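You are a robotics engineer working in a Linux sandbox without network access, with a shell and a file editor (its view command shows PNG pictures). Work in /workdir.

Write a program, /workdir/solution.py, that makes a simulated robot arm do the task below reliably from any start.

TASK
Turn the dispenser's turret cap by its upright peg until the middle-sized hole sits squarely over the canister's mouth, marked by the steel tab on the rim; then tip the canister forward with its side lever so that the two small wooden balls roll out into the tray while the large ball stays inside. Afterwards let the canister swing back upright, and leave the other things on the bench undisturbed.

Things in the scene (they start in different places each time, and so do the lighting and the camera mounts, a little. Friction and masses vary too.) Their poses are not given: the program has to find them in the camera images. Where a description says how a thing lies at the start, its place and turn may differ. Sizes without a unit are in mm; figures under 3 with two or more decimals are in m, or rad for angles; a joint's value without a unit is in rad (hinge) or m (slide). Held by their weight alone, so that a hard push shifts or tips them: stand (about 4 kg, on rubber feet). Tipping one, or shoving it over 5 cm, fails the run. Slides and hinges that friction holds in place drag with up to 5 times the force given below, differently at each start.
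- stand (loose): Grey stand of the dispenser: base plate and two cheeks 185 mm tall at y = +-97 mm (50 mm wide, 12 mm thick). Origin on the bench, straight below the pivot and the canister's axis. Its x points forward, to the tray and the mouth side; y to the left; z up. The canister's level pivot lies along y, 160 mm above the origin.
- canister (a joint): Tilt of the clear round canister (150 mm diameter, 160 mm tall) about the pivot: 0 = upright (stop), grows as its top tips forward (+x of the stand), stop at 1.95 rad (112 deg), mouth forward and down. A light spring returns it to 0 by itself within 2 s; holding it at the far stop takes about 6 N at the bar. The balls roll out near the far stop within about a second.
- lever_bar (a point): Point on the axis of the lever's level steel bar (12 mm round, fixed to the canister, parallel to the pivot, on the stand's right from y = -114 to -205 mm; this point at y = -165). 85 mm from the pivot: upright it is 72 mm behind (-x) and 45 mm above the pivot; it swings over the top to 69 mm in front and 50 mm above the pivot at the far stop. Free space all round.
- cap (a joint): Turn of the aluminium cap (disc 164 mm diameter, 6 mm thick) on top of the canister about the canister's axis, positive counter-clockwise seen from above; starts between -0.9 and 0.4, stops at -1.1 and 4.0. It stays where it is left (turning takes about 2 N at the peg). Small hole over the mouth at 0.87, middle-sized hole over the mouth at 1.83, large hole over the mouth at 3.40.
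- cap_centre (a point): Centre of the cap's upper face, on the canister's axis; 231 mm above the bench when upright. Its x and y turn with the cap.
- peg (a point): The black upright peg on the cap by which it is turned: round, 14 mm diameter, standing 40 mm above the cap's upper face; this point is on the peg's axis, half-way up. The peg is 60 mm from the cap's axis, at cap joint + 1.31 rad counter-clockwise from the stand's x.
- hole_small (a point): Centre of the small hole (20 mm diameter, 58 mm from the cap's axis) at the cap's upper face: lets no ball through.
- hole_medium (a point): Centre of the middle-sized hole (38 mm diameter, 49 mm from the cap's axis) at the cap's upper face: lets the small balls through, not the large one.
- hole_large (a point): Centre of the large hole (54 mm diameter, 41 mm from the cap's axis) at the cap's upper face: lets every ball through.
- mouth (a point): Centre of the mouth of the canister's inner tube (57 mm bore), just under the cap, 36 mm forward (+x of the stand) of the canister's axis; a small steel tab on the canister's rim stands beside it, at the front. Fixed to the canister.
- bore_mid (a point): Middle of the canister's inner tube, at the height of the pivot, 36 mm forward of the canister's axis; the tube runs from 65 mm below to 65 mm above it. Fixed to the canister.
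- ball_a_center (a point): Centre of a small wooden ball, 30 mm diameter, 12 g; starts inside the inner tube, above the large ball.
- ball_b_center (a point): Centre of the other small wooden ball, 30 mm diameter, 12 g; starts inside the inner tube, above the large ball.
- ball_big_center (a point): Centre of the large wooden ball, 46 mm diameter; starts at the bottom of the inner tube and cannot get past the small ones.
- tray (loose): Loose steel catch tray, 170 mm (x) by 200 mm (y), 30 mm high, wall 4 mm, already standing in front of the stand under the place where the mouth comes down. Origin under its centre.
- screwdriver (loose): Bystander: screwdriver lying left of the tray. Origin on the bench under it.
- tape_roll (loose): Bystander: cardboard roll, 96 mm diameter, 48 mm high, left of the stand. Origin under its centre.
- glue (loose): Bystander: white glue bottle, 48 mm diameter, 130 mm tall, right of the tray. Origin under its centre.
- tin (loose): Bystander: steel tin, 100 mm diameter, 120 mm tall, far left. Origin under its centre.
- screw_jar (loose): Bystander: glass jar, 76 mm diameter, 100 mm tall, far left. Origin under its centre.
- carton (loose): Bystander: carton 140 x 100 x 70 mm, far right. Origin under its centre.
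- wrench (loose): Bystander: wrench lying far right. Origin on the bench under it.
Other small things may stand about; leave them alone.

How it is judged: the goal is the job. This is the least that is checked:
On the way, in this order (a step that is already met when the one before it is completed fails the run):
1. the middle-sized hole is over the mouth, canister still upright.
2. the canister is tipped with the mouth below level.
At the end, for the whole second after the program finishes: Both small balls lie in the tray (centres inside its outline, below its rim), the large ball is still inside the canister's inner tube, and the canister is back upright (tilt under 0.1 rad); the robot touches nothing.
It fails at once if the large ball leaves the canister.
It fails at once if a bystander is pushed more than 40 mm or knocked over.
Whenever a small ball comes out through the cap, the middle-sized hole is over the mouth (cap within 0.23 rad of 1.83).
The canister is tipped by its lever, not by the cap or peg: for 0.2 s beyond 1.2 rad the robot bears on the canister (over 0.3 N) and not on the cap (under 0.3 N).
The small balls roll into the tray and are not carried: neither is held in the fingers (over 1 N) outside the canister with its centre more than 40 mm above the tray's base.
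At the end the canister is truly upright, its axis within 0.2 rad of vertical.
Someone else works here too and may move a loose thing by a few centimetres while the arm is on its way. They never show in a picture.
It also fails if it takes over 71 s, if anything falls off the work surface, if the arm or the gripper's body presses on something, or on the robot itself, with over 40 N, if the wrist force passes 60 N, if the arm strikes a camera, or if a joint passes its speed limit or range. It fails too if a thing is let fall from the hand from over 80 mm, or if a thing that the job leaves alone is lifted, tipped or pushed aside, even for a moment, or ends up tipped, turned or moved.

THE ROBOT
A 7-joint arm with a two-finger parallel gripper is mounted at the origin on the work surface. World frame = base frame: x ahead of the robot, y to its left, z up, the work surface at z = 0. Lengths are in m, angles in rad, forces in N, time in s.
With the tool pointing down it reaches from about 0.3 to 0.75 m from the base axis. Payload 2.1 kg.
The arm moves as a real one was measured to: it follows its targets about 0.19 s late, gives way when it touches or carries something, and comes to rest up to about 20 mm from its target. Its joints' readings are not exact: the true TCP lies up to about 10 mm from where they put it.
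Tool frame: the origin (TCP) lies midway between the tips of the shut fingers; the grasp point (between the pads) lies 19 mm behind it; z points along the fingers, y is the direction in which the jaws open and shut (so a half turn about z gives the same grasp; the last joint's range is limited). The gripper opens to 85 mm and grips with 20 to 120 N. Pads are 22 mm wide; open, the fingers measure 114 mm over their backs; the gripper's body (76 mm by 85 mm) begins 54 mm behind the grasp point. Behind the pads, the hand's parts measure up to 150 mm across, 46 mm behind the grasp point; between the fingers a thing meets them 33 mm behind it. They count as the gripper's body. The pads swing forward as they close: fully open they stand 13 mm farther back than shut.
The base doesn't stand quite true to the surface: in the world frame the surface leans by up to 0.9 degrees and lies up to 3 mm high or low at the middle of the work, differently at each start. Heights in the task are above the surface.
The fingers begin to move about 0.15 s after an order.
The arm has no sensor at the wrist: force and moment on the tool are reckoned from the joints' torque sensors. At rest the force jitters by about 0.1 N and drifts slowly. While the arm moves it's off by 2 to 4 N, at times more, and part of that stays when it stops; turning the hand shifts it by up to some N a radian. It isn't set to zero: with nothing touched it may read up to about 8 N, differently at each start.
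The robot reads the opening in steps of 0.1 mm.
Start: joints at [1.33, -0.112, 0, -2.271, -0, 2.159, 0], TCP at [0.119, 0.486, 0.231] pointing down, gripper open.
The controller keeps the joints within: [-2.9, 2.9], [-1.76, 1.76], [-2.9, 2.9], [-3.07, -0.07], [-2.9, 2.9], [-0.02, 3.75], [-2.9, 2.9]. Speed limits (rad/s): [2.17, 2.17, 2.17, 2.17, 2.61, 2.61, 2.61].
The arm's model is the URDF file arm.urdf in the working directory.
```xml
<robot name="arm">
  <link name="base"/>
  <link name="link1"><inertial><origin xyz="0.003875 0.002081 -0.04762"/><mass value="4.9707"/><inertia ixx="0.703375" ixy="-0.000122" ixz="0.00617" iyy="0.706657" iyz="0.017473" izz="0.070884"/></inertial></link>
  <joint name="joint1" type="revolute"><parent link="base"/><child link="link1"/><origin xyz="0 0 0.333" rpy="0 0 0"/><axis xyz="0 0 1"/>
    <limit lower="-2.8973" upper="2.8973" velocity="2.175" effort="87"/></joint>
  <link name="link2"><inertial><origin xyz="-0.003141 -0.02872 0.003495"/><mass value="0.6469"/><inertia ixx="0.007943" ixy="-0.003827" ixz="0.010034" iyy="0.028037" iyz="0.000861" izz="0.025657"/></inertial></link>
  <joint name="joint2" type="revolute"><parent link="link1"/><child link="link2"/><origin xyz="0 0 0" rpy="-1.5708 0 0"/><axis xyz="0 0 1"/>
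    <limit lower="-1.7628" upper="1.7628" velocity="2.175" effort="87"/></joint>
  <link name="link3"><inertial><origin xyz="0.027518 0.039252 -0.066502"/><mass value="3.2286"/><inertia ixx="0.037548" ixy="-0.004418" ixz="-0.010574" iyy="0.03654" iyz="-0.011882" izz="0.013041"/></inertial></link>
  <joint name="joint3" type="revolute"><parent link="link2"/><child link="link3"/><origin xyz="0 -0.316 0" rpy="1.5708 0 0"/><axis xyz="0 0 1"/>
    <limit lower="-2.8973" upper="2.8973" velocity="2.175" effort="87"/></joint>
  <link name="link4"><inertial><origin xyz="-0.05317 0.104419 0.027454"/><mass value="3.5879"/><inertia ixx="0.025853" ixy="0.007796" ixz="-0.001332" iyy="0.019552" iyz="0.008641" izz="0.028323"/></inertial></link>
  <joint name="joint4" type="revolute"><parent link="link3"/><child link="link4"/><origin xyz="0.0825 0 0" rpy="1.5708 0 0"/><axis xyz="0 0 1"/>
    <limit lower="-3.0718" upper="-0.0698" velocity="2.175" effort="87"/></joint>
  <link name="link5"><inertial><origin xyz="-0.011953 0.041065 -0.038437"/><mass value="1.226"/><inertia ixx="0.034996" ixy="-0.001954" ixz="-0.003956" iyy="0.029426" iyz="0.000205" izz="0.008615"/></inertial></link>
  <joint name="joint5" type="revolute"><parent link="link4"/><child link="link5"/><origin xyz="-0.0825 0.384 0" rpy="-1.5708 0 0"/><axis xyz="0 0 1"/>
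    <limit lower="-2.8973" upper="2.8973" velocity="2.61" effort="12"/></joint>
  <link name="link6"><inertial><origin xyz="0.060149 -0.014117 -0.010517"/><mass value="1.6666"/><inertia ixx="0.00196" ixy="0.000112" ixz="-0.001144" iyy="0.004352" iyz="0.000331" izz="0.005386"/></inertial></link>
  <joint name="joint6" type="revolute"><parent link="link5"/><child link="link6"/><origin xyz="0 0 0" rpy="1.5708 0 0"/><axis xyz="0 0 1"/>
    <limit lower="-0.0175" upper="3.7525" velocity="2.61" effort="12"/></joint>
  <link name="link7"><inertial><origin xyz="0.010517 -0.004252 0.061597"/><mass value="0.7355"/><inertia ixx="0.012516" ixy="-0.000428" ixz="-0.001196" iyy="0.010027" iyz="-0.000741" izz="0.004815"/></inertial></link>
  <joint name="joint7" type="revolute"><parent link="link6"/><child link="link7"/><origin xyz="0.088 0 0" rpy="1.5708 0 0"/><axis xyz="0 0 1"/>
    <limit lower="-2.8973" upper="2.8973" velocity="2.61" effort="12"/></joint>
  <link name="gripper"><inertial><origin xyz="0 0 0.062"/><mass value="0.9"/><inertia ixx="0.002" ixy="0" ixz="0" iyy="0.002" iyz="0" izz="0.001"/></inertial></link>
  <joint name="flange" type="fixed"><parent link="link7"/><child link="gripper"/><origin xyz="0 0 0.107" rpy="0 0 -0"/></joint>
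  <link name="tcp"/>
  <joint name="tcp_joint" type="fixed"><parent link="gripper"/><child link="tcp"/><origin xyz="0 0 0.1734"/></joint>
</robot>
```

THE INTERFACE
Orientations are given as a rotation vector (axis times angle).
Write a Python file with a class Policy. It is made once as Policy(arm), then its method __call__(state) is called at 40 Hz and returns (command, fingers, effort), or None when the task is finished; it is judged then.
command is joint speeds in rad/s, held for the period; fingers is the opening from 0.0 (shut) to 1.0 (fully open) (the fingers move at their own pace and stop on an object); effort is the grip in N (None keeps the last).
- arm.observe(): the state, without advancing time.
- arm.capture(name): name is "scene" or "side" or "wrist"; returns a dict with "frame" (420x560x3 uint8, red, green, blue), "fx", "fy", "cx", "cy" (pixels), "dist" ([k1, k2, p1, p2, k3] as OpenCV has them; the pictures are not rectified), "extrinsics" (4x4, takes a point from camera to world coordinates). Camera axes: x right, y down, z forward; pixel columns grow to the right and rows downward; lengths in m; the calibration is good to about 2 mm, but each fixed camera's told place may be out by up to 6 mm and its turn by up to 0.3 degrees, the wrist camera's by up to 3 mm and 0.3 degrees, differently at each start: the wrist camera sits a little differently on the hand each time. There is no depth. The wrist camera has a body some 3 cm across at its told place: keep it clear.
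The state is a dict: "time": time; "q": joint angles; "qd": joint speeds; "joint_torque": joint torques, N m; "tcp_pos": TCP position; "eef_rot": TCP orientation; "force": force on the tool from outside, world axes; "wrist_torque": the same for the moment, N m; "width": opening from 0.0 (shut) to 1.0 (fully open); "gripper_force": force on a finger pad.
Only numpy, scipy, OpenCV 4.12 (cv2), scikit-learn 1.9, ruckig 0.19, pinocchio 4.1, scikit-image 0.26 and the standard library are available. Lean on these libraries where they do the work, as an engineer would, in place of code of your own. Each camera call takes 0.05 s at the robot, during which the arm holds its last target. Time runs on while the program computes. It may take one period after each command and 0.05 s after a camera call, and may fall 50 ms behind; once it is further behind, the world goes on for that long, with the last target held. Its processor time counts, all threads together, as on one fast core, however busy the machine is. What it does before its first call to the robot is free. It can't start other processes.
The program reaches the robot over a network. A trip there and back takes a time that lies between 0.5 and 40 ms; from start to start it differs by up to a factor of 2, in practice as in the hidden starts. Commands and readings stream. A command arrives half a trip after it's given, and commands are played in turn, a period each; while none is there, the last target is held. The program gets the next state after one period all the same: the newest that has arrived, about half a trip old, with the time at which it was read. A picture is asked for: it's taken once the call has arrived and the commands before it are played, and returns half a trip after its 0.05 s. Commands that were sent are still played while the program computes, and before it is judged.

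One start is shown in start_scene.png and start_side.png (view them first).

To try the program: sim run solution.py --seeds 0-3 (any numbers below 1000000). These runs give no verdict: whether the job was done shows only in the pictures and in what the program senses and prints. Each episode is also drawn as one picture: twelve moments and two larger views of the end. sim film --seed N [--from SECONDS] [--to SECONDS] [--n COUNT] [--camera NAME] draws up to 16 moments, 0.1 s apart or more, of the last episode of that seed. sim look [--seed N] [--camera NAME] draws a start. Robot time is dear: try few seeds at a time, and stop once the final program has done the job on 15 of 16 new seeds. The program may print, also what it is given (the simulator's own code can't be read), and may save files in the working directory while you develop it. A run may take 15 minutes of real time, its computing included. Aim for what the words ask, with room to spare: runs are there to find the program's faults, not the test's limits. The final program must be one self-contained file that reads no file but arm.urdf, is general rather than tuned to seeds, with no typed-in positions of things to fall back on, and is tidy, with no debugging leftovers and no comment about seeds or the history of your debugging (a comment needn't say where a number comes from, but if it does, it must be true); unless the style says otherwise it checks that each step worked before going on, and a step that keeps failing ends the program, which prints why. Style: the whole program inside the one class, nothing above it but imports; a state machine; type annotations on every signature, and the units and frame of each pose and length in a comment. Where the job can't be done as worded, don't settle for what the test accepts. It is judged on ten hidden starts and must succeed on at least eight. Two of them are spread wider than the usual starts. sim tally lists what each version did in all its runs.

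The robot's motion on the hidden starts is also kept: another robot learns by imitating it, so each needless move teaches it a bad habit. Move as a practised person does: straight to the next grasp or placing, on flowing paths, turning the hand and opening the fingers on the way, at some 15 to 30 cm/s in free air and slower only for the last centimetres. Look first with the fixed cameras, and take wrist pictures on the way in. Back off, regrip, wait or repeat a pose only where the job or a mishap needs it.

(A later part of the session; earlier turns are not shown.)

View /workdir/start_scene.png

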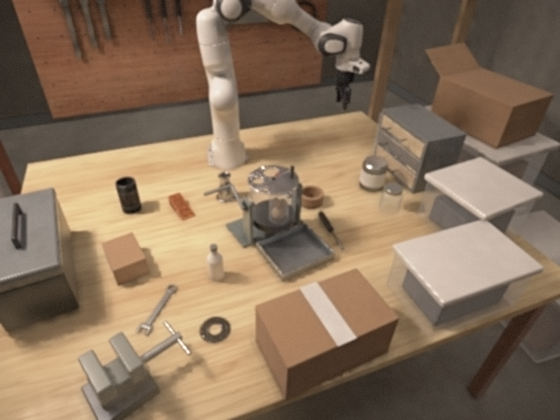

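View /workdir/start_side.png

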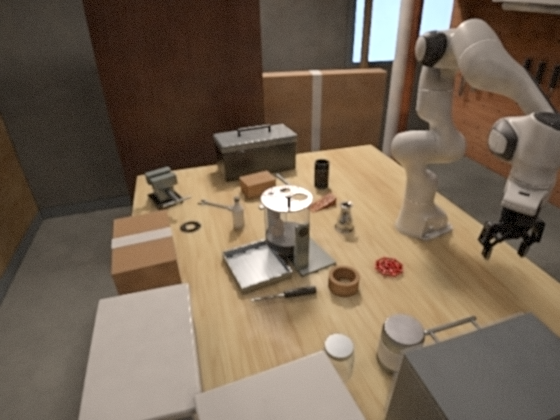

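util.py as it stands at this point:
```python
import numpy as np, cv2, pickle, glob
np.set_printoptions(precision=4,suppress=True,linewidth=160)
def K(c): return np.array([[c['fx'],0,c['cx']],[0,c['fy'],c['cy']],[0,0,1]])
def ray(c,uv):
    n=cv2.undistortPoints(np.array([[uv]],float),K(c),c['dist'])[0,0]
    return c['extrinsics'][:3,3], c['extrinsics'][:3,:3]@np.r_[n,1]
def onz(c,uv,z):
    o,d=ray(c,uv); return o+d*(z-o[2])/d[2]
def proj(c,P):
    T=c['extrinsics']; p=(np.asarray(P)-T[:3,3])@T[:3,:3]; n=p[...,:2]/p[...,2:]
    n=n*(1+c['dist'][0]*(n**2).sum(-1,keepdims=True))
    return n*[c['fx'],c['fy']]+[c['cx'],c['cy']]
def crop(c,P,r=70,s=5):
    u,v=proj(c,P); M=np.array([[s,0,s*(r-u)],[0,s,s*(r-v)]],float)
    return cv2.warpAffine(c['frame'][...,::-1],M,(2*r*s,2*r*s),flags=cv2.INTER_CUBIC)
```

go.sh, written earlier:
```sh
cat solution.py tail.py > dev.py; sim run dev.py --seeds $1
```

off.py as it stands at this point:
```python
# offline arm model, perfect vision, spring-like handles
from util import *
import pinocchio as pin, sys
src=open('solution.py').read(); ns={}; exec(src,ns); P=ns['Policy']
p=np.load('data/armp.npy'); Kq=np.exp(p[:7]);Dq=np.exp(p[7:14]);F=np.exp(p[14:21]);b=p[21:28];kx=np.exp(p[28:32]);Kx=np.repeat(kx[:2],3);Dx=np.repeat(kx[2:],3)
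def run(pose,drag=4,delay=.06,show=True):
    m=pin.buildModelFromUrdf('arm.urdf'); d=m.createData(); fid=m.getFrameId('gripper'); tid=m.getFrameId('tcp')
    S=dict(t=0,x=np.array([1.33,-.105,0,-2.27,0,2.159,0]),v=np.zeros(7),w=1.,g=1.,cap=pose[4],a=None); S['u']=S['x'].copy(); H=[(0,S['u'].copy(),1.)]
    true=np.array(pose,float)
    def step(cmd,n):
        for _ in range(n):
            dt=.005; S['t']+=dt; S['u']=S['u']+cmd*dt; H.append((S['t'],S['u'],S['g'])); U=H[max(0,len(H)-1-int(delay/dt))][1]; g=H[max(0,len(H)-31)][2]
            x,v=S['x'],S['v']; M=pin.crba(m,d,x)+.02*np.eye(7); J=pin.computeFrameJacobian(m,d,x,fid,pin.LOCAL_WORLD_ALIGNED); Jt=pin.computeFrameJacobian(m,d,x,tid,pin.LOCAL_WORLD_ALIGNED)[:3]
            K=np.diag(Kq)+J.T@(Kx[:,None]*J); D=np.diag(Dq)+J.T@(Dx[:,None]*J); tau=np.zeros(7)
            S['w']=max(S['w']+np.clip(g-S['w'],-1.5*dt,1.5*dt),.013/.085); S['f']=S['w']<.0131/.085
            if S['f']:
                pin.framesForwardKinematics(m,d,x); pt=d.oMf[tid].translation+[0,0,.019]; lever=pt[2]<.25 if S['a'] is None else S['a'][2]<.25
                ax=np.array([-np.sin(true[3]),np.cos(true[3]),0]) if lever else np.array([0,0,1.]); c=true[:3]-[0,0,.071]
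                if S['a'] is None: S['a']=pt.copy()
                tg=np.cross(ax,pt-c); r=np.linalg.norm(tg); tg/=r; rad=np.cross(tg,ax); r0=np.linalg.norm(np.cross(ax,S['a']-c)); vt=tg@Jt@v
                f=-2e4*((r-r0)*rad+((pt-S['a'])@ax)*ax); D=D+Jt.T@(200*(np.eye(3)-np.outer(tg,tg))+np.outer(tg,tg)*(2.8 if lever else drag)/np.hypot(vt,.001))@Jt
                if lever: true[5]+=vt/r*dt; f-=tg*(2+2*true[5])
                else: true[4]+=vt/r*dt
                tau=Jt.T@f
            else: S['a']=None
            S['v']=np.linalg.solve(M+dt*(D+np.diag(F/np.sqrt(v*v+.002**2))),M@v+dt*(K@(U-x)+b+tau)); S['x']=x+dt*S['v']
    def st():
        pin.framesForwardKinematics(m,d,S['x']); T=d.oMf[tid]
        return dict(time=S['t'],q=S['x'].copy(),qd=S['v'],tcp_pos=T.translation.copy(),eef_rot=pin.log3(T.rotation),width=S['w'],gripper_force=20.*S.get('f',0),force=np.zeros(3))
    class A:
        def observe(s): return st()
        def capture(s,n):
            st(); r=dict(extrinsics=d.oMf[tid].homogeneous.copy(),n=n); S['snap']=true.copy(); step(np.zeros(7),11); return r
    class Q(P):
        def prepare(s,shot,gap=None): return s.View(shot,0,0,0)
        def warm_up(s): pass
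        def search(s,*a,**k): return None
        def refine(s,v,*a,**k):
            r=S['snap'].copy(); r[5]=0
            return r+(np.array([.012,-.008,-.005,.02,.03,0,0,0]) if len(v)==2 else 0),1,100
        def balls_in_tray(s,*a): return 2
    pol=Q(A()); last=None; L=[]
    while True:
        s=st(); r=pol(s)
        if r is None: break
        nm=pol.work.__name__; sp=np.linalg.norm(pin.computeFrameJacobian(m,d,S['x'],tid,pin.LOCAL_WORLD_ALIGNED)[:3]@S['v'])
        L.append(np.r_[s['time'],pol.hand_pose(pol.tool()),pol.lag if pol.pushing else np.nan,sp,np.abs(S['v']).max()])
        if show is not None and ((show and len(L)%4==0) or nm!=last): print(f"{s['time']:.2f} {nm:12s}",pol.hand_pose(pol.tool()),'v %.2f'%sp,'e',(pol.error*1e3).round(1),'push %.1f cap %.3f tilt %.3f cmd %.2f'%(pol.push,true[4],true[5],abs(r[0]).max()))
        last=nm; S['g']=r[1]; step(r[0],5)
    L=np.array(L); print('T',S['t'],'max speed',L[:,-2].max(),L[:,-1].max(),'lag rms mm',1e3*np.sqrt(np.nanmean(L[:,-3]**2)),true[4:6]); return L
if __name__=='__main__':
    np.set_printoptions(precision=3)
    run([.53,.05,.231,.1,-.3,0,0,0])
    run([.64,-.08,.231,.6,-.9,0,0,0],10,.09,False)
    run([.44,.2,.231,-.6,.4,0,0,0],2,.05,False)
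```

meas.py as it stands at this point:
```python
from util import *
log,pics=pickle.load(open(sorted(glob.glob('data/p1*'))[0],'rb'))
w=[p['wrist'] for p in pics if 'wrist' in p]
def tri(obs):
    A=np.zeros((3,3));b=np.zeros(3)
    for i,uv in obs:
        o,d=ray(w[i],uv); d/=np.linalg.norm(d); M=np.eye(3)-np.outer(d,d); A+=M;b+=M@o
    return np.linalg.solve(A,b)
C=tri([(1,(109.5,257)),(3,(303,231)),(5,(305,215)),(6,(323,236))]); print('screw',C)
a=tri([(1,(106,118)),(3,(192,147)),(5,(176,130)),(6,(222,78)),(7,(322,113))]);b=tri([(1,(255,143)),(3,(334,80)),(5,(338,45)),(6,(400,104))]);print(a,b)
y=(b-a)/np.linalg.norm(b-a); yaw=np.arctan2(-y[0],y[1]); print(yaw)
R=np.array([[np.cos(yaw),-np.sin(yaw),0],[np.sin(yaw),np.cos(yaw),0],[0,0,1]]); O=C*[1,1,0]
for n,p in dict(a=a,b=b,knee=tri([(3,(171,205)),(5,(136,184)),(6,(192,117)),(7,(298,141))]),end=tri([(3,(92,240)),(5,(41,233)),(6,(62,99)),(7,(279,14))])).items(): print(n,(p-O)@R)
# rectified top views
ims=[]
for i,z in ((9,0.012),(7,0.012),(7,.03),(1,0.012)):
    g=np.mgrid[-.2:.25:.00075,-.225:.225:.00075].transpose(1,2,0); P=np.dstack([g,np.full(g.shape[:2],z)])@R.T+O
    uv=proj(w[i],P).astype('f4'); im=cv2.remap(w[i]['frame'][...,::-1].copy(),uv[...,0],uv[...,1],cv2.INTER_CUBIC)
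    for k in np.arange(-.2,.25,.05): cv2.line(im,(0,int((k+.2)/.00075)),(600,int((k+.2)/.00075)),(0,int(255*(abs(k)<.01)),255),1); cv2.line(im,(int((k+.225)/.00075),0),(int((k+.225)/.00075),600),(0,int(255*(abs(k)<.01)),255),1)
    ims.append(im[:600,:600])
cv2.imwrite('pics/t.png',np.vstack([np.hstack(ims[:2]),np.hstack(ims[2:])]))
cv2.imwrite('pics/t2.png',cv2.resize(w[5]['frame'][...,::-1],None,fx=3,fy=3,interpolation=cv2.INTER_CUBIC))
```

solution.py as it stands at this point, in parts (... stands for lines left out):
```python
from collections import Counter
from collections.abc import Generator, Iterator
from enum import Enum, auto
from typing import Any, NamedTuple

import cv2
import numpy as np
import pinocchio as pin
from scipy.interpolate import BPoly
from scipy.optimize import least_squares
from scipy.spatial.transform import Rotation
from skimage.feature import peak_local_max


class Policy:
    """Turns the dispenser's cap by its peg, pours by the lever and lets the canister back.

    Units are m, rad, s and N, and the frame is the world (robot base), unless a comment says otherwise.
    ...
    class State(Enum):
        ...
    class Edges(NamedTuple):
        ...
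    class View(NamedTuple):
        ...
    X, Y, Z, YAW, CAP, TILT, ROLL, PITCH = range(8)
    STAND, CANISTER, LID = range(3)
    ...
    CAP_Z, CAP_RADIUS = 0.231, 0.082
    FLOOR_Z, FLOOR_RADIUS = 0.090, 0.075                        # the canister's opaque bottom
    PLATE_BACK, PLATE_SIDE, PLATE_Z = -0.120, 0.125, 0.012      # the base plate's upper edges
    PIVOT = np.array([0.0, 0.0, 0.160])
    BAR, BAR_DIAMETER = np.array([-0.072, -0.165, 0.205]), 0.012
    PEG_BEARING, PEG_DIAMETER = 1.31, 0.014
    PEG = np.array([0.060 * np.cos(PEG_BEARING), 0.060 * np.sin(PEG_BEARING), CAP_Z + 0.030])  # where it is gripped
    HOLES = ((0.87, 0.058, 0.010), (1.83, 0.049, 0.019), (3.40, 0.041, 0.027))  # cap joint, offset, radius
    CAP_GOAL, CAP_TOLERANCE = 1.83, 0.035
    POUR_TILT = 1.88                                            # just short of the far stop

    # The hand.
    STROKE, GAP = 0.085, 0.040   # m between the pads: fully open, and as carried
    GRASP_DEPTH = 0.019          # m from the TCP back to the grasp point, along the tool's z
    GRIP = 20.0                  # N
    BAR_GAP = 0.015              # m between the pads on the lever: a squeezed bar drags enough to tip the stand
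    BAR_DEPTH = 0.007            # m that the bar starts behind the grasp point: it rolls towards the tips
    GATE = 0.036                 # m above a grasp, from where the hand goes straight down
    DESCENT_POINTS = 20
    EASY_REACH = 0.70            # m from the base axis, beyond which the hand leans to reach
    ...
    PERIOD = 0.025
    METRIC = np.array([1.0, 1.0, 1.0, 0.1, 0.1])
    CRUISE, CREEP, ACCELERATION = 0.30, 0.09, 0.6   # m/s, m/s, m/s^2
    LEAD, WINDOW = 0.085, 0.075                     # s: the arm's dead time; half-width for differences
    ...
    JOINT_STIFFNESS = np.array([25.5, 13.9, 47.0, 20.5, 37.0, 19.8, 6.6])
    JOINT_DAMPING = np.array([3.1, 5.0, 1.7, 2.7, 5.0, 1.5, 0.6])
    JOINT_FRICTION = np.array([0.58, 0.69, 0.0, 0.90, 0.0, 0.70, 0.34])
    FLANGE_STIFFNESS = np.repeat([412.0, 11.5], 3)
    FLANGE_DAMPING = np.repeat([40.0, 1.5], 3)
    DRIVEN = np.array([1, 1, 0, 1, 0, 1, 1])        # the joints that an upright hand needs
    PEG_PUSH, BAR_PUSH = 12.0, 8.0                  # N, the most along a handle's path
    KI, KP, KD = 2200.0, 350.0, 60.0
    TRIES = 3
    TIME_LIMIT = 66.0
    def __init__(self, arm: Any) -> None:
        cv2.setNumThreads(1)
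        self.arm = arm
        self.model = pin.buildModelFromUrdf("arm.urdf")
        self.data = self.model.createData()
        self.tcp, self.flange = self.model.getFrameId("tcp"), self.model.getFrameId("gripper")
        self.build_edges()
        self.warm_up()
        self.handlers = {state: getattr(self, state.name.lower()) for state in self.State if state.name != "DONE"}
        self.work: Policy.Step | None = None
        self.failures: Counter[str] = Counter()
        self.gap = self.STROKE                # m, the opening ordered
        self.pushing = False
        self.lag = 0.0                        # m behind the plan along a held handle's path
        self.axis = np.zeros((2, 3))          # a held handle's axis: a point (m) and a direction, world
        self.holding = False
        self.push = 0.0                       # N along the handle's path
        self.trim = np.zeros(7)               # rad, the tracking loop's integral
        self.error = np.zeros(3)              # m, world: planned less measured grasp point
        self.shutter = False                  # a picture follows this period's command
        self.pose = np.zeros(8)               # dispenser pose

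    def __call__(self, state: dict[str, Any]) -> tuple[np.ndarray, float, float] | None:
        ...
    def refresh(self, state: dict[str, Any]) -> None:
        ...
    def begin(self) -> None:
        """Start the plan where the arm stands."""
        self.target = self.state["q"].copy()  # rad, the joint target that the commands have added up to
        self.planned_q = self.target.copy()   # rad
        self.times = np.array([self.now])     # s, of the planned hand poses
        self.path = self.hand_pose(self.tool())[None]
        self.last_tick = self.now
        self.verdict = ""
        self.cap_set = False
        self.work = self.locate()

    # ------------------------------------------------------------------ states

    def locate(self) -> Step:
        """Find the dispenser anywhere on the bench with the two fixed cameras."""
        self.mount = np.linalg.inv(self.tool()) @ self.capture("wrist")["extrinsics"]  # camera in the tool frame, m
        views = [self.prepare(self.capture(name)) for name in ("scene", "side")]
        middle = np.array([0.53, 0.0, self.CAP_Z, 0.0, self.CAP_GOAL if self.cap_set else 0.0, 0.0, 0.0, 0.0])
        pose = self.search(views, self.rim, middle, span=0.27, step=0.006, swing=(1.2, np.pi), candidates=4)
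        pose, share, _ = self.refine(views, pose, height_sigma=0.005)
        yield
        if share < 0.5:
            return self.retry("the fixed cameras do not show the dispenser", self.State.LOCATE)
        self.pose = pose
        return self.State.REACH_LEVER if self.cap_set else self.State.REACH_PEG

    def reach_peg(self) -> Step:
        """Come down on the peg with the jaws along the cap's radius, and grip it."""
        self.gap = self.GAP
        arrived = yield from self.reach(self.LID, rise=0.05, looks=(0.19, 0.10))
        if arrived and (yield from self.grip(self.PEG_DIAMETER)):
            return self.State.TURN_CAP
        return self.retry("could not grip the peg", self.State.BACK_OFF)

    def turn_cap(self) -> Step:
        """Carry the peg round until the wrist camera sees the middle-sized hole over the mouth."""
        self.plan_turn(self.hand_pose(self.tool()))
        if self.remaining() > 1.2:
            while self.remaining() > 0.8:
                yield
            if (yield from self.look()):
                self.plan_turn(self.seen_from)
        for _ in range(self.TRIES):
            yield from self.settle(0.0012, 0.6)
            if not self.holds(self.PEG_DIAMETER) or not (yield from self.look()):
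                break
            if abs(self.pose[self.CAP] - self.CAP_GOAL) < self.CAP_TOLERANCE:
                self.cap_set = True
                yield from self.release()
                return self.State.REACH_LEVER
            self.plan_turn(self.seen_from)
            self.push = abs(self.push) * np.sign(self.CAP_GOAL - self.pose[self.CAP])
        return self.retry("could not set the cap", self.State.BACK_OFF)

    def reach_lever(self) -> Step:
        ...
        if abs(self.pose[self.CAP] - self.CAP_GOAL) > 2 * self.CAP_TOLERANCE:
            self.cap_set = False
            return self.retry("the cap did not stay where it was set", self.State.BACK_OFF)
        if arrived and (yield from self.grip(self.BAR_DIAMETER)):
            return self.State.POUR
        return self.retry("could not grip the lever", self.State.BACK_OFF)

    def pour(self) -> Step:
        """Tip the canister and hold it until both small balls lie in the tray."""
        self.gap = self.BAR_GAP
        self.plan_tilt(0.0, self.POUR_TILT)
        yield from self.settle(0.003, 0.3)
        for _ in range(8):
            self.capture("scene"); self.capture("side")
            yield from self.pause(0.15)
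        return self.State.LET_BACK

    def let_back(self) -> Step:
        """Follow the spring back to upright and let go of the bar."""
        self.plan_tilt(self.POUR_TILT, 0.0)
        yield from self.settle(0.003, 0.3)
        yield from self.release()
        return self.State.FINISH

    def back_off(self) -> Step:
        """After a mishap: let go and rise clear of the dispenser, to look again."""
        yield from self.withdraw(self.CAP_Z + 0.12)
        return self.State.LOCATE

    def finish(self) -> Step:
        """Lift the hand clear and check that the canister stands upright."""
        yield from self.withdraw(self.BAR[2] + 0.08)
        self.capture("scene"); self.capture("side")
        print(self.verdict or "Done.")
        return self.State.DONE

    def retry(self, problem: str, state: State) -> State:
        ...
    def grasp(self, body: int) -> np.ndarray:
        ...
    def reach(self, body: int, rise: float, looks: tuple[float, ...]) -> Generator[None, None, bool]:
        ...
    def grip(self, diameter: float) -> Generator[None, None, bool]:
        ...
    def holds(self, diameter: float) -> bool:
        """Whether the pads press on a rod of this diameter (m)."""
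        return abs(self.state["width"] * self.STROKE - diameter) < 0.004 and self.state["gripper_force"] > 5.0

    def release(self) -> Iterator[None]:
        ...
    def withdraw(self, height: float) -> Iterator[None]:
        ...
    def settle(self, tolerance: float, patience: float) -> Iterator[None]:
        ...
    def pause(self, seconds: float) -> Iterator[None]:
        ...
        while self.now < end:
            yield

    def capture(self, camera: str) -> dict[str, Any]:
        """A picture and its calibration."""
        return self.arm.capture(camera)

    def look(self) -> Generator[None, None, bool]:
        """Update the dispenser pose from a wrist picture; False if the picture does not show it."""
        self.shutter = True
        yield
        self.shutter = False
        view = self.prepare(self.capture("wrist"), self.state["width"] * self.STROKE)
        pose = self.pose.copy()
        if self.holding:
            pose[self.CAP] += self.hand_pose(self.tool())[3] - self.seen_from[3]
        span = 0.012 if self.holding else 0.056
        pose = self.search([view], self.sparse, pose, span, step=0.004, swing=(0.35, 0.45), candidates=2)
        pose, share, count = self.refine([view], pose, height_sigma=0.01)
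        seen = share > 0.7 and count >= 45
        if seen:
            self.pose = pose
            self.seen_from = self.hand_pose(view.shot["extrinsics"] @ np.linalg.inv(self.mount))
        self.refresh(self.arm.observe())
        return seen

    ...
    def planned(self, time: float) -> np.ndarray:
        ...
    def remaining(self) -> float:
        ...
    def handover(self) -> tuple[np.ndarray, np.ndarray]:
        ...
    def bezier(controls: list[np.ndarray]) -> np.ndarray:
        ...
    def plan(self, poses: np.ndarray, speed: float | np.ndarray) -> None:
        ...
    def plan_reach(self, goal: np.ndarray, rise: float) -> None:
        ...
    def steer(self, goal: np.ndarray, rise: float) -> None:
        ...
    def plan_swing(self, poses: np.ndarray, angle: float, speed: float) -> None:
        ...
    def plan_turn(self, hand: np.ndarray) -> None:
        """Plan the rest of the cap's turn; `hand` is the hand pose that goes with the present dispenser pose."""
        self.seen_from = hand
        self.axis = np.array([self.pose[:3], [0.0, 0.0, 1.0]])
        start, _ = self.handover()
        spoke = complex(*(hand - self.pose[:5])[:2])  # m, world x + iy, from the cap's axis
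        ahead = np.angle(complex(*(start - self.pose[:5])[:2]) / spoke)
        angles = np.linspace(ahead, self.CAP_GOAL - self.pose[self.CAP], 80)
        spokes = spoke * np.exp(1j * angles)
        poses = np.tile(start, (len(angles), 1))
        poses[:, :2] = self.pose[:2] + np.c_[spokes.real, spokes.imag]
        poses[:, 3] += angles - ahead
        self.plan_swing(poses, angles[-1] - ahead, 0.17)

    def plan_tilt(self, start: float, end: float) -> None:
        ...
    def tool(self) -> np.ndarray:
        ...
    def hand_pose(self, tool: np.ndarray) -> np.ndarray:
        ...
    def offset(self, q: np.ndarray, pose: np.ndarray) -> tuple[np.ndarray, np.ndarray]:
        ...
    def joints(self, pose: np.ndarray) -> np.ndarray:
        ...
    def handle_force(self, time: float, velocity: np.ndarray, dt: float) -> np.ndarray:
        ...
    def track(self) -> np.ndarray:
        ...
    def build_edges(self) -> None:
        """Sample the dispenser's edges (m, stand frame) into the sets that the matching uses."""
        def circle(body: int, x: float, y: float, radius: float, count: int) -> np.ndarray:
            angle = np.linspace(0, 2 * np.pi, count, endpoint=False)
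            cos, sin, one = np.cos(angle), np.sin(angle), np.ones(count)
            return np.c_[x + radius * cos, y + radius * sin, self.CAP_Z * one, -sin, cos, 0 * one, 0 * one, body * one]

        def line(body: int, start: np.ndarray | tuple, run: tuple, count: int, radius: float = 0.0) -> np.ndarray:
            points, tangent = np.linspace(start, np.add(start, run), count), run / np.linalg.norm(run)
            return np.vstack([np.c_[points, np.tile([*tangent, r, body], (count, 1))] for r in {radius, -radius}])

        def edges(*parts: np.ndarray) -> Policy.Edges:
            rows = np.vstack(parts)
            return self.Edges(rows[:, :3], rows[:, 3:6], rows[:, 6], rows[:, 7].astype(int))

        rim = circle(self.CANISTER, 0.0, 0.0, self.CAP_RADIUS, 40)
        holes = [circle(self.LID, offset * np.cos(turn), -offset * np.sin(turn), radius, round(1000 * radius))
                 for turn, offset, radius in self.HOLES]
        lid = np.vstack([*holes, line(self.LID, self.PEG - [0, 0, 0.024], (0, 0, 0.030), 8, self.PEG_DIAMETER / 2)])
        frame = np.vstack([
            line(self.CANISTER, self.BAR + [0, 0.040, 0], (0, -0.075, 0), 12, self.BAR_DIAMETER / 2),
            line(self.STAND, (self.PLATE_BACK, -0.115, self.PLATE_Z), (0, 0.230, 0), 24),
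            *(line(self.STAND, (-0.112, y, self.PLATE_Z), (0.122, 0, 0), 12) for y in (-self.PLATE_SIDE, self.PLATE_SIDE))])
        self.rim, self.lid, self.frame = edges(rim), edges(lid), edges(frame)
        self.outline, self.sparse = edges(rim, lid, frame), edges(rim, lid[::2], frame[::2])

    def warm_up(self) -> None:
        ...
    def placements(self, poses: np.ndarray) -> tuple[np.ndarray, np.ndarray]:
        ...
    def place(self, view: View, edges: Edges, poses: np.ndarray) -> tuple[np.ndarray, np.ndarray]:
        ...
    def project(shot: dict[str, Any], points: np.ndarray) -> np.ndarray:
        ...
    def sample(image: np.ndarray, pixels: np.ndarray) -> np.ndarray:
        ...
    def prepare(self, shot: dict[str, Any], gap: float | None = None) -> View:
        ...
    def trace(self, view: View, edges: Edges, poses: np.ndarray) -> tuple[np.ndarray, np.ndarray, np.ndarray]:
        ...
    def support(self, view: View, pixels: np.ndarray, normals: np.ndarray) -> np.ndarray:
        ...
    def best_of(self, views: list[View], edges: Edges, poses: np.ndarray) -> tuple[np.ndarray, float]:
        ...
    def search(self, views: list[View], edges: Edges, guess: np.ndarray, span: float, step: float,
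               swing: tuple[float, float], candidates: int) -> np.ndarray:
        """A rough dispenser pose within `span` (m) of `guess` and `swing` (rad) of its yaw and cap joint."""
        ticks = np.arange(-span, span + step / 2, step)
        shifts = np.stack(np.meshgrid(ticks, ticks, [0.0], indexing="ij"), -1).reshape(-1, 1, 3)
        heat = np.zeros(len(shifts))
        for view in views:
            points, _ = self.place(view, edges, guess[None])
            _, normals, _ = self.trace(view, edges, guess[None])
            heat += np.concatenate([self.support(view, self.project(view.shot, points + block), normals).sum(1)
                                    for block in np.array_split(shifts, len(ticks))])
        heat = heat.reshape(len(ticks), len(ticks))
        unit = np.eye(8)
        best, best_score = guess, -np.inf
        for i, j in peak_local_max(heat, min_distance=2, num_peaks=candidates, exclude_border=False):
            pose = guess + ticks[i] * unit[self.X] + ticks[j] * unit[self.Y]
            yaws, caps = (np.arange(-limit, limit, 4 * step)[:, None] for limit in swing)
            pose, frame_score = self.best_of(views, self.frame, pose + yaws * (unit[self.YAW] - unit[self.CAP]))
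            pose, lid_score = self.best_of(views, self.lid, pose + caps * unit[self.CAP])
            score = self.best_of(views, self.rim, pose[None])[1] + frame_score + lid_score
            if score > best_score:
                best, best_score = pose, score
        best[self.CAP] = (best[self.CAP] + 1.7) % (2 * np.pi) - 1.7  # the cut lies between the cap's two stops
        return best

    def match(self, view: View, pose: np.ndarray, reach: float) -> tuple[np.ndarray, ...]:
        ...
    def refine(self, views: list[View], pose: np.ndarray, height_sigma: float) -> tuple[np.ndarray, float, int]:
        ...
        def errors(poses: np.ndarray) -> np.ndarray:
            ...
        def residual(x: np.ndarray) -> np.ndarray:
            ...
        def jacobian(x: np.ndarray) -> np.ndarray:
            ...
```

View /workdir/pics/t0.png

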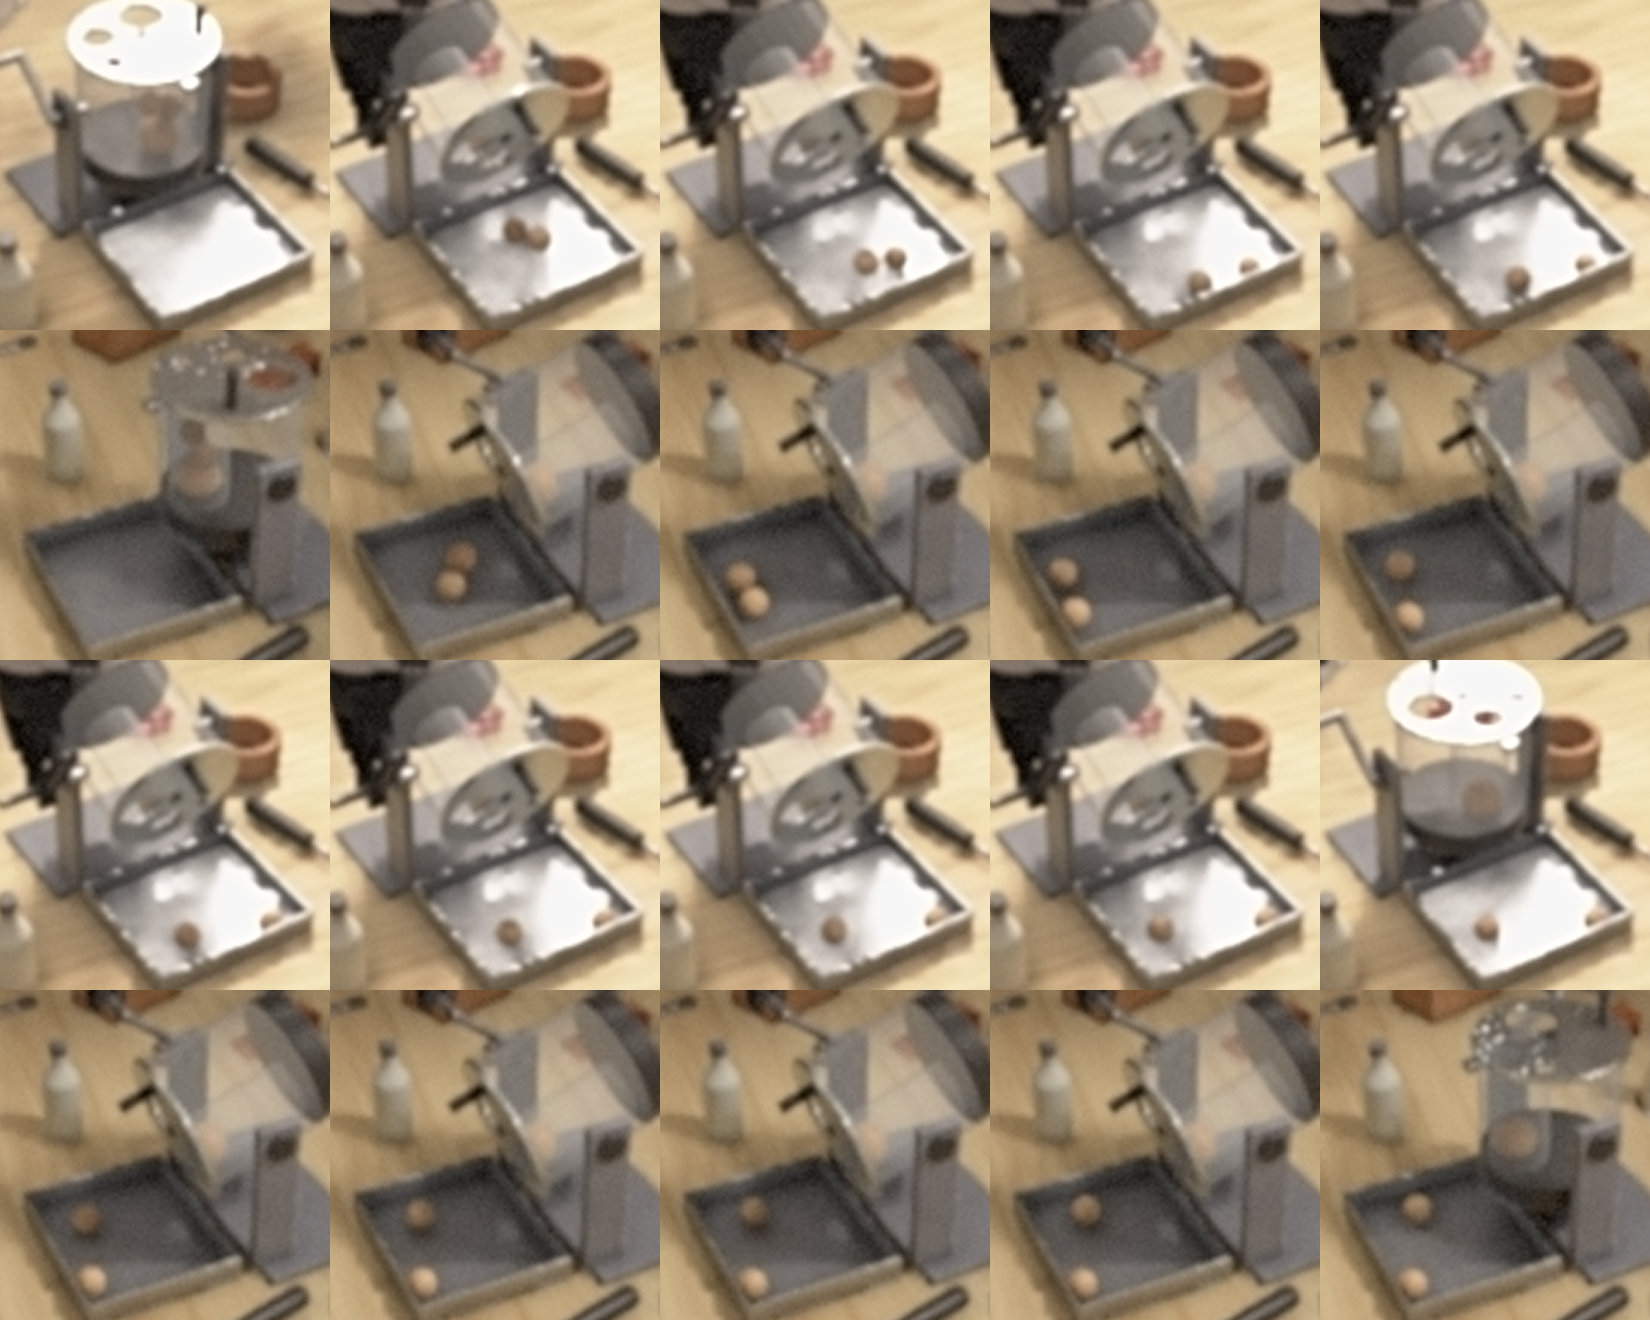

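```bash
cd /workdir; python - <<'E'
s=open('solution.py').read()
def rep(a,b):
    global s
    assert s.count(a)==1,a
    s=s.replace(a,b)
a=s.index("    def locate("); b=s.index("    def reach_peg(")
s=s[:a]+'''    def locate(self) -> Step:
        """Find the dispenser anywhere on the bench with the two fixed cameras."""
        pose = self.survey(self.overview())
        yield
        if pose is None:
            return self.retry("the fixed cameras do not show the dispenser", self.State.LOCATE)
        self.pose = pose
        return self.State.REACH_LEVER if self.cap_set else self.State.REACH_PEG

'''+s[b:]
rep("""        self.last_tick = self.now
        self.verdict""","""        self.mount = np.linalg.inv(self.tool()) @ self.capture("wrist")["extrinsics"]  # camera in the tool frame, m
        self.last_tick = self.now
        self.verdict""")
rep("""        self.plan_turn(self.hand_pose(self.tool()))
""","""        if not (yield from self.look()):
            return self.retry("lost sight of the cap", self.State.BACK_OFF)
        across = self.tool()[:3, 1]
        miss = (self.seen_from - self.grasp(self.LID))[:3] @ across  # m: the peg is truly midway between the pads
        self.camera_slip += miss
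        self.pose[:3] += miss * across
        self.plan_turn(self.seen_from)
""")
rep("""        self.seen_from = hand
        self.axis""","""        self.axis""")
rep("""        view = self.prepare(self.capture("wrist"), self.state["width"] * self.STROKE)
        pose = self.pose.copy()
        if self.holding:
            pose[self.CAP] += self.hand_pose(self.tool())[3] - self.seen_from[3]
""","""        shot = self.capture("wrist")
        tool = shot["extrinsics"] @ np.linalg.inv(self.mount)
        shot["extrinsics"][:3, 3] += self.camera_slip * tool[:3, 1]
        view, hand = self.prepare(shot, self.state["width"] * self.STROKE), self.hand_pose(tool)
        pose = self.pose.copy()
        if self.holding:
            pose[self.CAP] += np.angle(complex(*(hand - pose[:5])[:2]) / complex(*(self.grasp(self.LID) - pose[:5])[:2]))
""")
rep("""            self.pose = pose
            self.seen_from = self.hand_pose(view.shot["extrinsics"] @ np.linalg.inv(self.mount))
""","""            self.pose, self.seen_from = pose, hand
""")
rep("        self.shutter = False                  #","        self.camera_slip = 0.0                # m along the tool's y, from the wrist camera's told place to its true one\n        self.shutter = False                  #")
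rep("""< 0.004 and self.state["gripper_force"] > 5.0""","""< 0.004 and self.state["gripper_force"] > 12.0""")
a=s.index("    def pour("); b=s.index("    def let_back(")
s=s[:a]+'''    def pour(self) -> Step:
        """Tip the canister and hold it until both small balls lie in the tray; rock it if they stick."""
        self.gap = self.BAR_GAP
        start = 0.0
        for attempt in range(self.TRIES):
            if attempt:
                start = self.ROCK_TILT
                self.plan_tilt(self.POUR_TILT, start)
                yield from self.settle(0.005, 0.0)
            self.plan_tilt(start, self.POUR_TILT)
            yield from self.settle(0.004, 0.3)
            deadline = self.now + 2.0
            while self.now < deadline:
                if self.count_balls(self.overview(), self.POUR_TILT) == 2:
                    yield
                    return self.State.LET_BACK
                yield from self.pause(0.35)
        self.verdict = f"Stopped: the two small balls were not seen in the tray ({self.TRIES} tries)."
        return self.State.LET_BACK

'''+s[b:]
rep("""        self.capture("scene"); self.capture("side")
        print(self.verdict or "Done.")""","""        if not self.verdict and self.survey(self.overview()) is None:
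            self.verdict = "Stopped: the canister is not seen back upright."
        print(self.verdict or "Done: both small balls are in the tray and the canister is upright.")""")
rep("    POUR_TILT = 1.88                                            # just short of the far stop\n",
"""    POUR_TILT, ROCK_TILT = 1.88, 1.1                            # just short of the far stop; mouth above level
    TRAY_SIZE, TRAY_AHEAD = np.array([0.170, 0.200, 0.030]), 0.125  # its centre is sought around this x
    BALL_RADIUS = 0.015
""")
rep("    def look(self)",'''    def overview(self) -> list[View]:
        """What the two fixed cameras see."""
        return [self.prepare(self.capture(camera)) for camera in ("scene", "side")]

    def look(self)''')
rep("        self.outline, self.sparse =","""        back, side, top = self.TRAY_AHEAD - self.TRAY_SIZE[0] / 2, self.TRAY_SIZE[1] / 2, self.TRAY_SIZE[2]
        self.tray = edges(
            *(line(self.STAND, (back + 0.01, y, top), (self.TRAY_SIZE[0] - 0.02, 0, 0), 8) for y in (-side, side)),
            *(line(self.STAND, (x, 0.01 - side, top), (0, 2 * side - 0.02, 0), 8) for x in (back, back + self.TRAY_SIZE[0])))
        self.outline, self.sparse =""")
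s+='''
    def survey(self, views: list[View]) -> np.ndarray | None:
        """The pose of the upright dispenser, sought over the whole reach of the arm; None if it is not seen."""
        middle = np.array([0.53, 0.0, self.CAP_Z, 0.0, 0.0, 0.0, 0.0, 0.0])
        pose = self.search(views, self.rim, middle, span=0.27, step=0.006, swing=(1.2, np.pi), candidates=4)
        pose, share, _ = self.refine(views, pose, height_sigma=0.005)
        return pose if share > 0.5 and abs(pose[self.TILT]) < 0.1 else None

    def find_tray(self, view: View) -> np.ndarray:
        """The dispenser pose that would put the modelled tray on the one in this picture."""
        pose = self.pose
        for shift, turn, count in ((0.056, 0.0, 15), (0.012, 0.15, 7)):  # m, rad
            ticks = np.linspace(-1, 1, count)
            x, y, yaw = (a.ravel() for a in np.meshgrid(shift * ticks, shift * ticks, np.unique(turn * ticks)))
            about_centre = self.TRAY_AHEAD * np.exp(1j * pose[self.YAW]) * (1 - np.exp(1j * yaw))
            poses = np.tile(pose, (len(x), 1))
            poses[:, [self.X, self.Y, self.YAW]] += np.c_[x + about_centre.real, y + about_centre.imag, yaw]
            pose, _ = self.best_of([view], self.tray, poses)
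        return pose

    def count_balls(self, views: list[View], tilt: float) -> int:
        """The most wood-coloured balls (up to two) that either picture shows in the grey tray."""
        half = self.TRAY_SIZE[:2] / 2 - self.BALL_RADIUS - 0.004  # m, tray frame: as far as a ball's centre gets
        xs, ys = (np.arange(-h, h + 0.001, 0.003) for h in half)
        grid = np.stack(np.meshgrid(self.TRAY_AHEAD + xs, ys, [0.024], indexing="ij"), -1)[:, :, 0]  # m, stand frame
        tipped = (self.pose + tilt * np.eye(8)[self.TILT])[None]
        counts = []
        for view in views:
            turn, origin = (a[0, self.STAND] for a in self.placements(self.find_tray(view)[None]))
            colour = cv2.GaussianBlur(view.shot["frame"].astype(np.float32), (0, 0), 1.5)
            warmth = (colour[..., 0] - colour[..., 2]) / (colour[..., 0] + colour[..., 2] + 20.0)
            rim = self.place(view, self.rim, tipped)[0][0]
            body = np.vstack([rim, rim - 0.160 * self.placements(tipped)[0][0, self.CANISTER, :, 2]])
            cv2.fillConvexPoly(warmth, cv2.convexHull(self.project(view.shot, body).astype(np.int32)), 0.0)
            floor = self.sample(warmth, self.project(view.shot, grid @ turn.T + origin))
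            self.dbg = floor - np.median(floor)
            counts.append(len(peak_local_max(floor - np.median(floor), min_distance=7, threshold_abs=0.08,
                                             num_peaks=2, exclude_border=False, p_norm=2)))
        return max(counts)
'''
open('solution.py','w').write(s)
s=open('off.py').read()
rep("def balls_in_tray(s,*a)","def count_balls(s,*a)")
open('off.py','w').write(s)
E
cat > tb.py <<'E'
from util import *
import sys,time
ns={}; exec(open('solution.py').read(),ns); v=ns['Policy'](None); ims=[]
for f in sys.argv[1:]:
    log,pics,fits=pickle.load(open(f,'rb')); v.pose=pics[-1][4]; out=[]
    fx=[p for p in pics if p[1]!='wrist']
    for i,p in enumerate(fx):
        w=v.prepare(p[2]); t=time.process_time(); n=v.count_balls([w],1.88 if p[5]=='POUR' else 0); t=time.process_time()-t
        pk=ns['peak_local_max'](v.dbg,min_distance=7,num_peaks=3,exclude_border=False,p_norm=2)
        tp=v.find_tray(w); c=tp[:2]+.125*np.array([np.cos(tp[3]),np.sin(tp[3])])-v.pose[:2]; c=complex(*c)*np.exp(-1j*v.pose[3])
        print(f[-9:],p[5][:4],p[1],n,np.array([v.dbg[tuple(k)] for k in pk]).round(2),'tray %.3f %.3f %.2f'%(c.real,c.imag,tp[3]-v.pose[3]),round(t,3))
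        if i<4 or i>=len(fx)-2:
            P=v.pose[:3]+[.08,0,-.17]; im=crop(p[2],P,50,3); u=proj(p[2],P)
            for q in v.trace(w,v.tray,tp[None])[0][0]: cv2.circle(im,tuple(((q-u+50)*3).astype(int).tolist()),1,(0,255,0),-1)
            d=cv2.resize(np.clip(v.dbg*900,0,255).astype('u1'),None,fx=1.5,fy=1.5); im[:d.shape[0],:d.shape[1]]=d[...,None]; out.append(im)
    ims.append(np.hstack((out+[out[0]*0]*6)[:6]))
cv2.imwrite('pics/t.png',np.vstack(ims))
E
python tb.py $(ls data/r_* | tail -1); bash go.sh 2-5
```

```text
1.167.pkl loca scene 2 [0.18 0.15 0.03] tray 0.152 -0.012 -0.05 0.022
1.167.pkl loca side 0 [0.05 0.05 0.04] tray 0.115 0.018 0.00 0.017
1.167.pkl POUR scene 2 [0.16 0.14 0.14] tray 0.152 -0.012 -0.05 0.022
1.167.pkl POUR side 1 [0.21 0.03 0.03] tray 0.111 0.014 0.00 0.02
1.167.pkl POUR scene 2 [0.15 0.15 0.14] tray 0.152 -0.012 0.00 0.021
1.167.pkl POUR side 1 [0.21 0.04 0.03] tray 0.111 0.014 0.00 0.026
1.167.pkl POUR scene 2 [0.15 0.15 0.14] tray 0.152 -0.012 0.00 0.022
1.167.pkl POUR side 2 [0.17 0.17 0.04] tray 0.115 0.018 0.00 0.02
1.167.pkl POUR scene 2 [0.16 0.14 0.14] tray 0.152 -0.012 -0.05 0.024
1.167.pkl POUR side 2 [0.17 0.16 0.04] tray 0.115 0.018 0.00 0.022
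1.167.pkl POUR scene 2 [0.16 0.15 0.14] tray 0.152 -0.012 -0.05 0.02
1.167.pkl POUR side 2 [0.17 0.16 0.04] tray 0.115 0.018 0.00 0.021
1.167.pkl POUR scene 2 [0.16 0.14 0.14] tray 0.152 -0.012 -0.05 0.026
1.167.pkl POUR side 2 [0.16 0.16 0.04] tray 0.115 0.018 0.00 0.019
1.167.pkl POUR scene 2 [0.15 0.15 0.14] tray 0.152 -0.012 0.00 0.024
1.167.pkl POUR side 2 [0.16 0.16 0.03] tray 0.111 0.014 0.00 0.02
1.167.pkl POUR scene 2 [0.16 0.14 0.14] tray 0.152 -0.012 -0.05 0.028
1.167.pkl POUR side 2 [0.17 0.16 0.03] tray 0.111 0.014 0.00 0.021
1.167.pkl FINI scene 2 [0.17 0.14 0.14] tray 0.152 -0.012 -0.05 0.022
1.167.pkl FINI side 2 [0.17 0.16 0.04] tray 0.115 0.018 0.00 0.019
seed 2: ran (14.85 s, 0.23 s of it while the program computed)
  peaks (forces smoothed over 0.04 s; joint_speed as a share of its limit): {'wrist_N': 8.71, 'joint_speed': 0.65}
  printed:
       0.00 fit [ 0.533 -0.002  0.231 -0.129 -0.509  0.006 -0.004 -0.015] 0.74 251 [0.22 0.  ]
    0.26 REACH_PEG err [ 0.031  0.108 -0.   ] push 0.0
       2.56 fit [ 0.543 -0.01   0.236 -0.124 -0.473 -0.005  0.005 -0.011] 0.93 106 [0.07 0.  ]
       2.97 fit [ 0.543 -0.012  0.232 -0.126 -0.465 -0.009  0.003 -0.017] 0.96 146 [0.09 0.  ]
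    3.97 TURN_CAP err [ 0.423 -0.048 -0.421] push 0.0
       3.99 fit [ 0.541 -0.011  0.233 -0.123 -0.458 -0.01   0.    -0.019] 1.0 92 [0.04 0.  ]
       5.49 fit [ 0.54  -0.006  0.234 -0.113  1.223 -0.004  0.004 -0.019] 0.94 103 [0.04 0.  ]
       6.19 fit [ 0.539 -0.006  0.234 -0.122  1.86   0.     0.003 -0.009] 0.97 100 [0.04 0.01]
    6.47 REACH_LEVER err [ 0.656  0.569 -0.443] push 0.0
       6.87 fit [ 0.538 -0.006  0.235 -0.119  1.852 -0.007  0.003 -0.014] 0.98 114 [0.05 0.  ]
    8.37 POUR err [0.555 0.809 0.16 ] push 0.0
    10.32 LET_BACK err [ 0.333  0.28  -0.705] push 5.8
    12.38 FINISH err [-0.187 -3.243  1.842] push 0.0
       13.30 fit [ 0.532 -0.002  0.23  -0.141  1.89   0.008 -0.001 -0.014] 0.7 239 [0.28 0.  ]
    Done: both small balls are in the tray and the canister is upright.
    data/r_1799216885.681.pkl
seed 3: ran (14.19 s, 0.16 s of it while the program computed)
  peaks (forces smoothed over 0.04 s; joint_speed as a share of its limit): {'wrist_N': 7.61, 'joint_speed': 0.65}
  printed:
       0.00 fit [ 0.51   0.022  0.227 -0.159  0.13  -0.     0.002 -0.01 ] 0.81 277 [0.27 0.  ]
    0.25 REACH_PEG err [ 0.031  0.108 -0.   ] push 0.0
       2.30 fit [ 0.518  0.022  0.238 -0.158  0.079 -0.015  0.001 -0.009] 0.98 127 [0.06 0.  ]
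       2.67 fit [ 0.518  0.021  0.235 -0.16   0.085 -0.013 -0.006 -0.014] 0.96 149 [0.06 0.  ]
    3.70 TURN_CAP err [ 0.282  0.283 -0.258] push 0.0
       3.73 fit [ 0.517  0.021  0.234 -0.16   0.086 -0.013 -0.006 -0.02 ] 0.95 102 [0.03 0.  ]
       4.86 fit [ 0.517  0.021  0.235 -0.156  1.209 -0.014 -0.01  -0.012] 0.98 108 [0.03 0.  ]
       5.61 fit [ 0.517  0.021  0.235 -0.157  1.835  0.    -0.012 -0.012] 0.95 98 [0.04 0.  ]
    5.88 REACH_LEVER err [-1.147 -0.56  -0.288] push 0.0
       6.26 fit [ 0.516  0.022  0.235 -0.159  1.836 -0.017 -0.001 -0.018] 0.98 120 [0.07 0.  ]
    7.78 POUR err [0.788 0.722 0.144] push 0.0
    9.73 LET_BACK err [-0.056  0.925 -2.017] push 5.2
    11.78 FINISH err [-0.039 -4.101  1.269] push 0.0
       12.71 fit [ 0.51   0.023  0.227 -0.156  1.844 -0.004  0.    -0.013] 0.78 265 [0.24 0.  ]
    Done: both small balls are in the tray and the canister is upright.
    data/r_1799216883.604.pkl
seed 4: ran (14.7 s, 0.12 s of it while the program computed)
  peaks (forces smoothed over 0.04 s; joint_speed as a share of its limit): {'wrist_N': 7.48, 'joint_speed': 0.65}
  printed:
       0.00 fit [ 0.557  0.12   0.233  0.28  -0.785 -0.001 -0.014 -0.011] 0.73 236 [0.19 0.  ]
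    0.17 REACH_PEG err [ 0.031  0.109 -0.   ] push 0.0
       2.25 fit [ 0.571  0.115  0.238  0.269 -0.695 -0.003 -0.012  0.002] 0.99 108 [0.06 0.  ]
       2.67 fit [ 0.57   0.114  0.236  0.267 -0.685 -0.001  0.002  0.004] 0.99 148 [0.05 0.  ]
    3.67 TURN_CAP err [ 0.298  0.567 -0.252] push 0.0
       3.70 fit [ 0.568  0.115  0.236  0.266 -0.681 -0.004 -0.001  0.   ] 0.98 93 [0.04 0.  ]
       5.36 fit [ 0.568  0.116  0.236  0.273  1.219 -0.006 -0.002 -0.008] 0.97 107 [0.04 0.  ]
       6.11 fit [ 0.568  0.116  0.236  0.281  1.83   0.    -0.004 -0.008] 0.97 102 [0.04 0.  ]
    6.38 REACH_LEVER err [-0.232  0.142 -0.948] push 0.0
       6.78 fit [ 0.567  0.115  0.236  0.27   1.839 -0.001 -0.006 -0.011] 0.93 113 [0.05 0.  ]
    8.28 POUR err [ 0.556  0.973 -0.258] push 0.0
    10.23 LET_BACK err [-0.87   0.19  -0.784] push 5.2
    12.28 FINISH err [ 0.389 -1.256  2.249] push 0.0
       13.18 fit [ 0.558  0.121  0.232  0.268  1.96   0.007 -0.018 -0.001] 0.73 238 [0.24 0.  ]
    Done: both small balls are in the tray and the canister is upright.
    data/r_1799216882.673.pkl
seed 5: ran (14.46 s, 0.5 s of it while the program computed)
  peaks (forces smoothed over 0.04 s; joint_speed as a share of its limit): {'wrist_N': 7.54, 'joint_speed': 0.65}
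  printed:
       0.00 fit [ 0.52  -0.051  0.229 -0.014  0.363  0.007 -0.008 -0.007] 0.76 257 [0.23 0.  ]
    0.25 REACH_PEG err [ 0.031  0.109 -0.   ] push 0.0
       2.40 fit [ 0.526 -0.052  0.236 -0.042  0.382 -0.008  0.01  -0.007] 0.96 143 [0.06 0.  ]
       2.77 fit [ 0.526 -0.053  0.233 -0.039  0.387 -0.012  0.004 -0.011] 0.96 150 [0.07 0.  ]
    3.81 TURN_CAP err [ 0.285  0.684 -0.249] push 0.0
       3.83 fit [ 0.525 -0.052  0.233 -0.04   0.382 -0.006  0.001 -0.013] 0.89 98 [0.04 0.  ]
       4.73 fit [ 0.524 -0.054  0.233 -0.047  1.127 -0.003  0.004 -0.014] 0.95 106 [0.04 0.  ]
       5.53 fit [ 0.526 -0.055  0.233 -0.041  1.808 -0.005  0.002 -0.01 ] 0.95 98 [0.04 0.  ]
    5.81 REACH_LEVER err [-1.392 -0.915  0.267] push 0.0
       6.18 fit [ 0.526 -0.055  0.233 -0.039  1.805 -0.005  0.003 -0.013] 0.98 123 [0.04 0.  ]
    7.71 POUR err [ 0.486  0.584 -0.344] push 0.0
    9.66 LET_BACK err [ 0.413 -0.492 -1.038] push 5.7
    11.71 FINISH err [ 0.204 -1.988  1.866] push 0.0
       12.63 fit [ 0.521 -0.052  0.23  -0.014  1.777  0.007 -0.007 -0.009] 0.8 271 [0.24 0.  ]
    Done: both small balls are in the tray and the canister is upright.
    data/r_1799216880.969.pkl
seed 2 drawn, picture: /workdir/pics/film_22_2.png
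seed 3 drawn, picture: /workdir/pics/film_22_3.png
seed 4 drawn, picture: /workdir/pics/film_22_4.png
seed 5 drawn, picture: /workdir/pics/film_22_5.png
4 run
```

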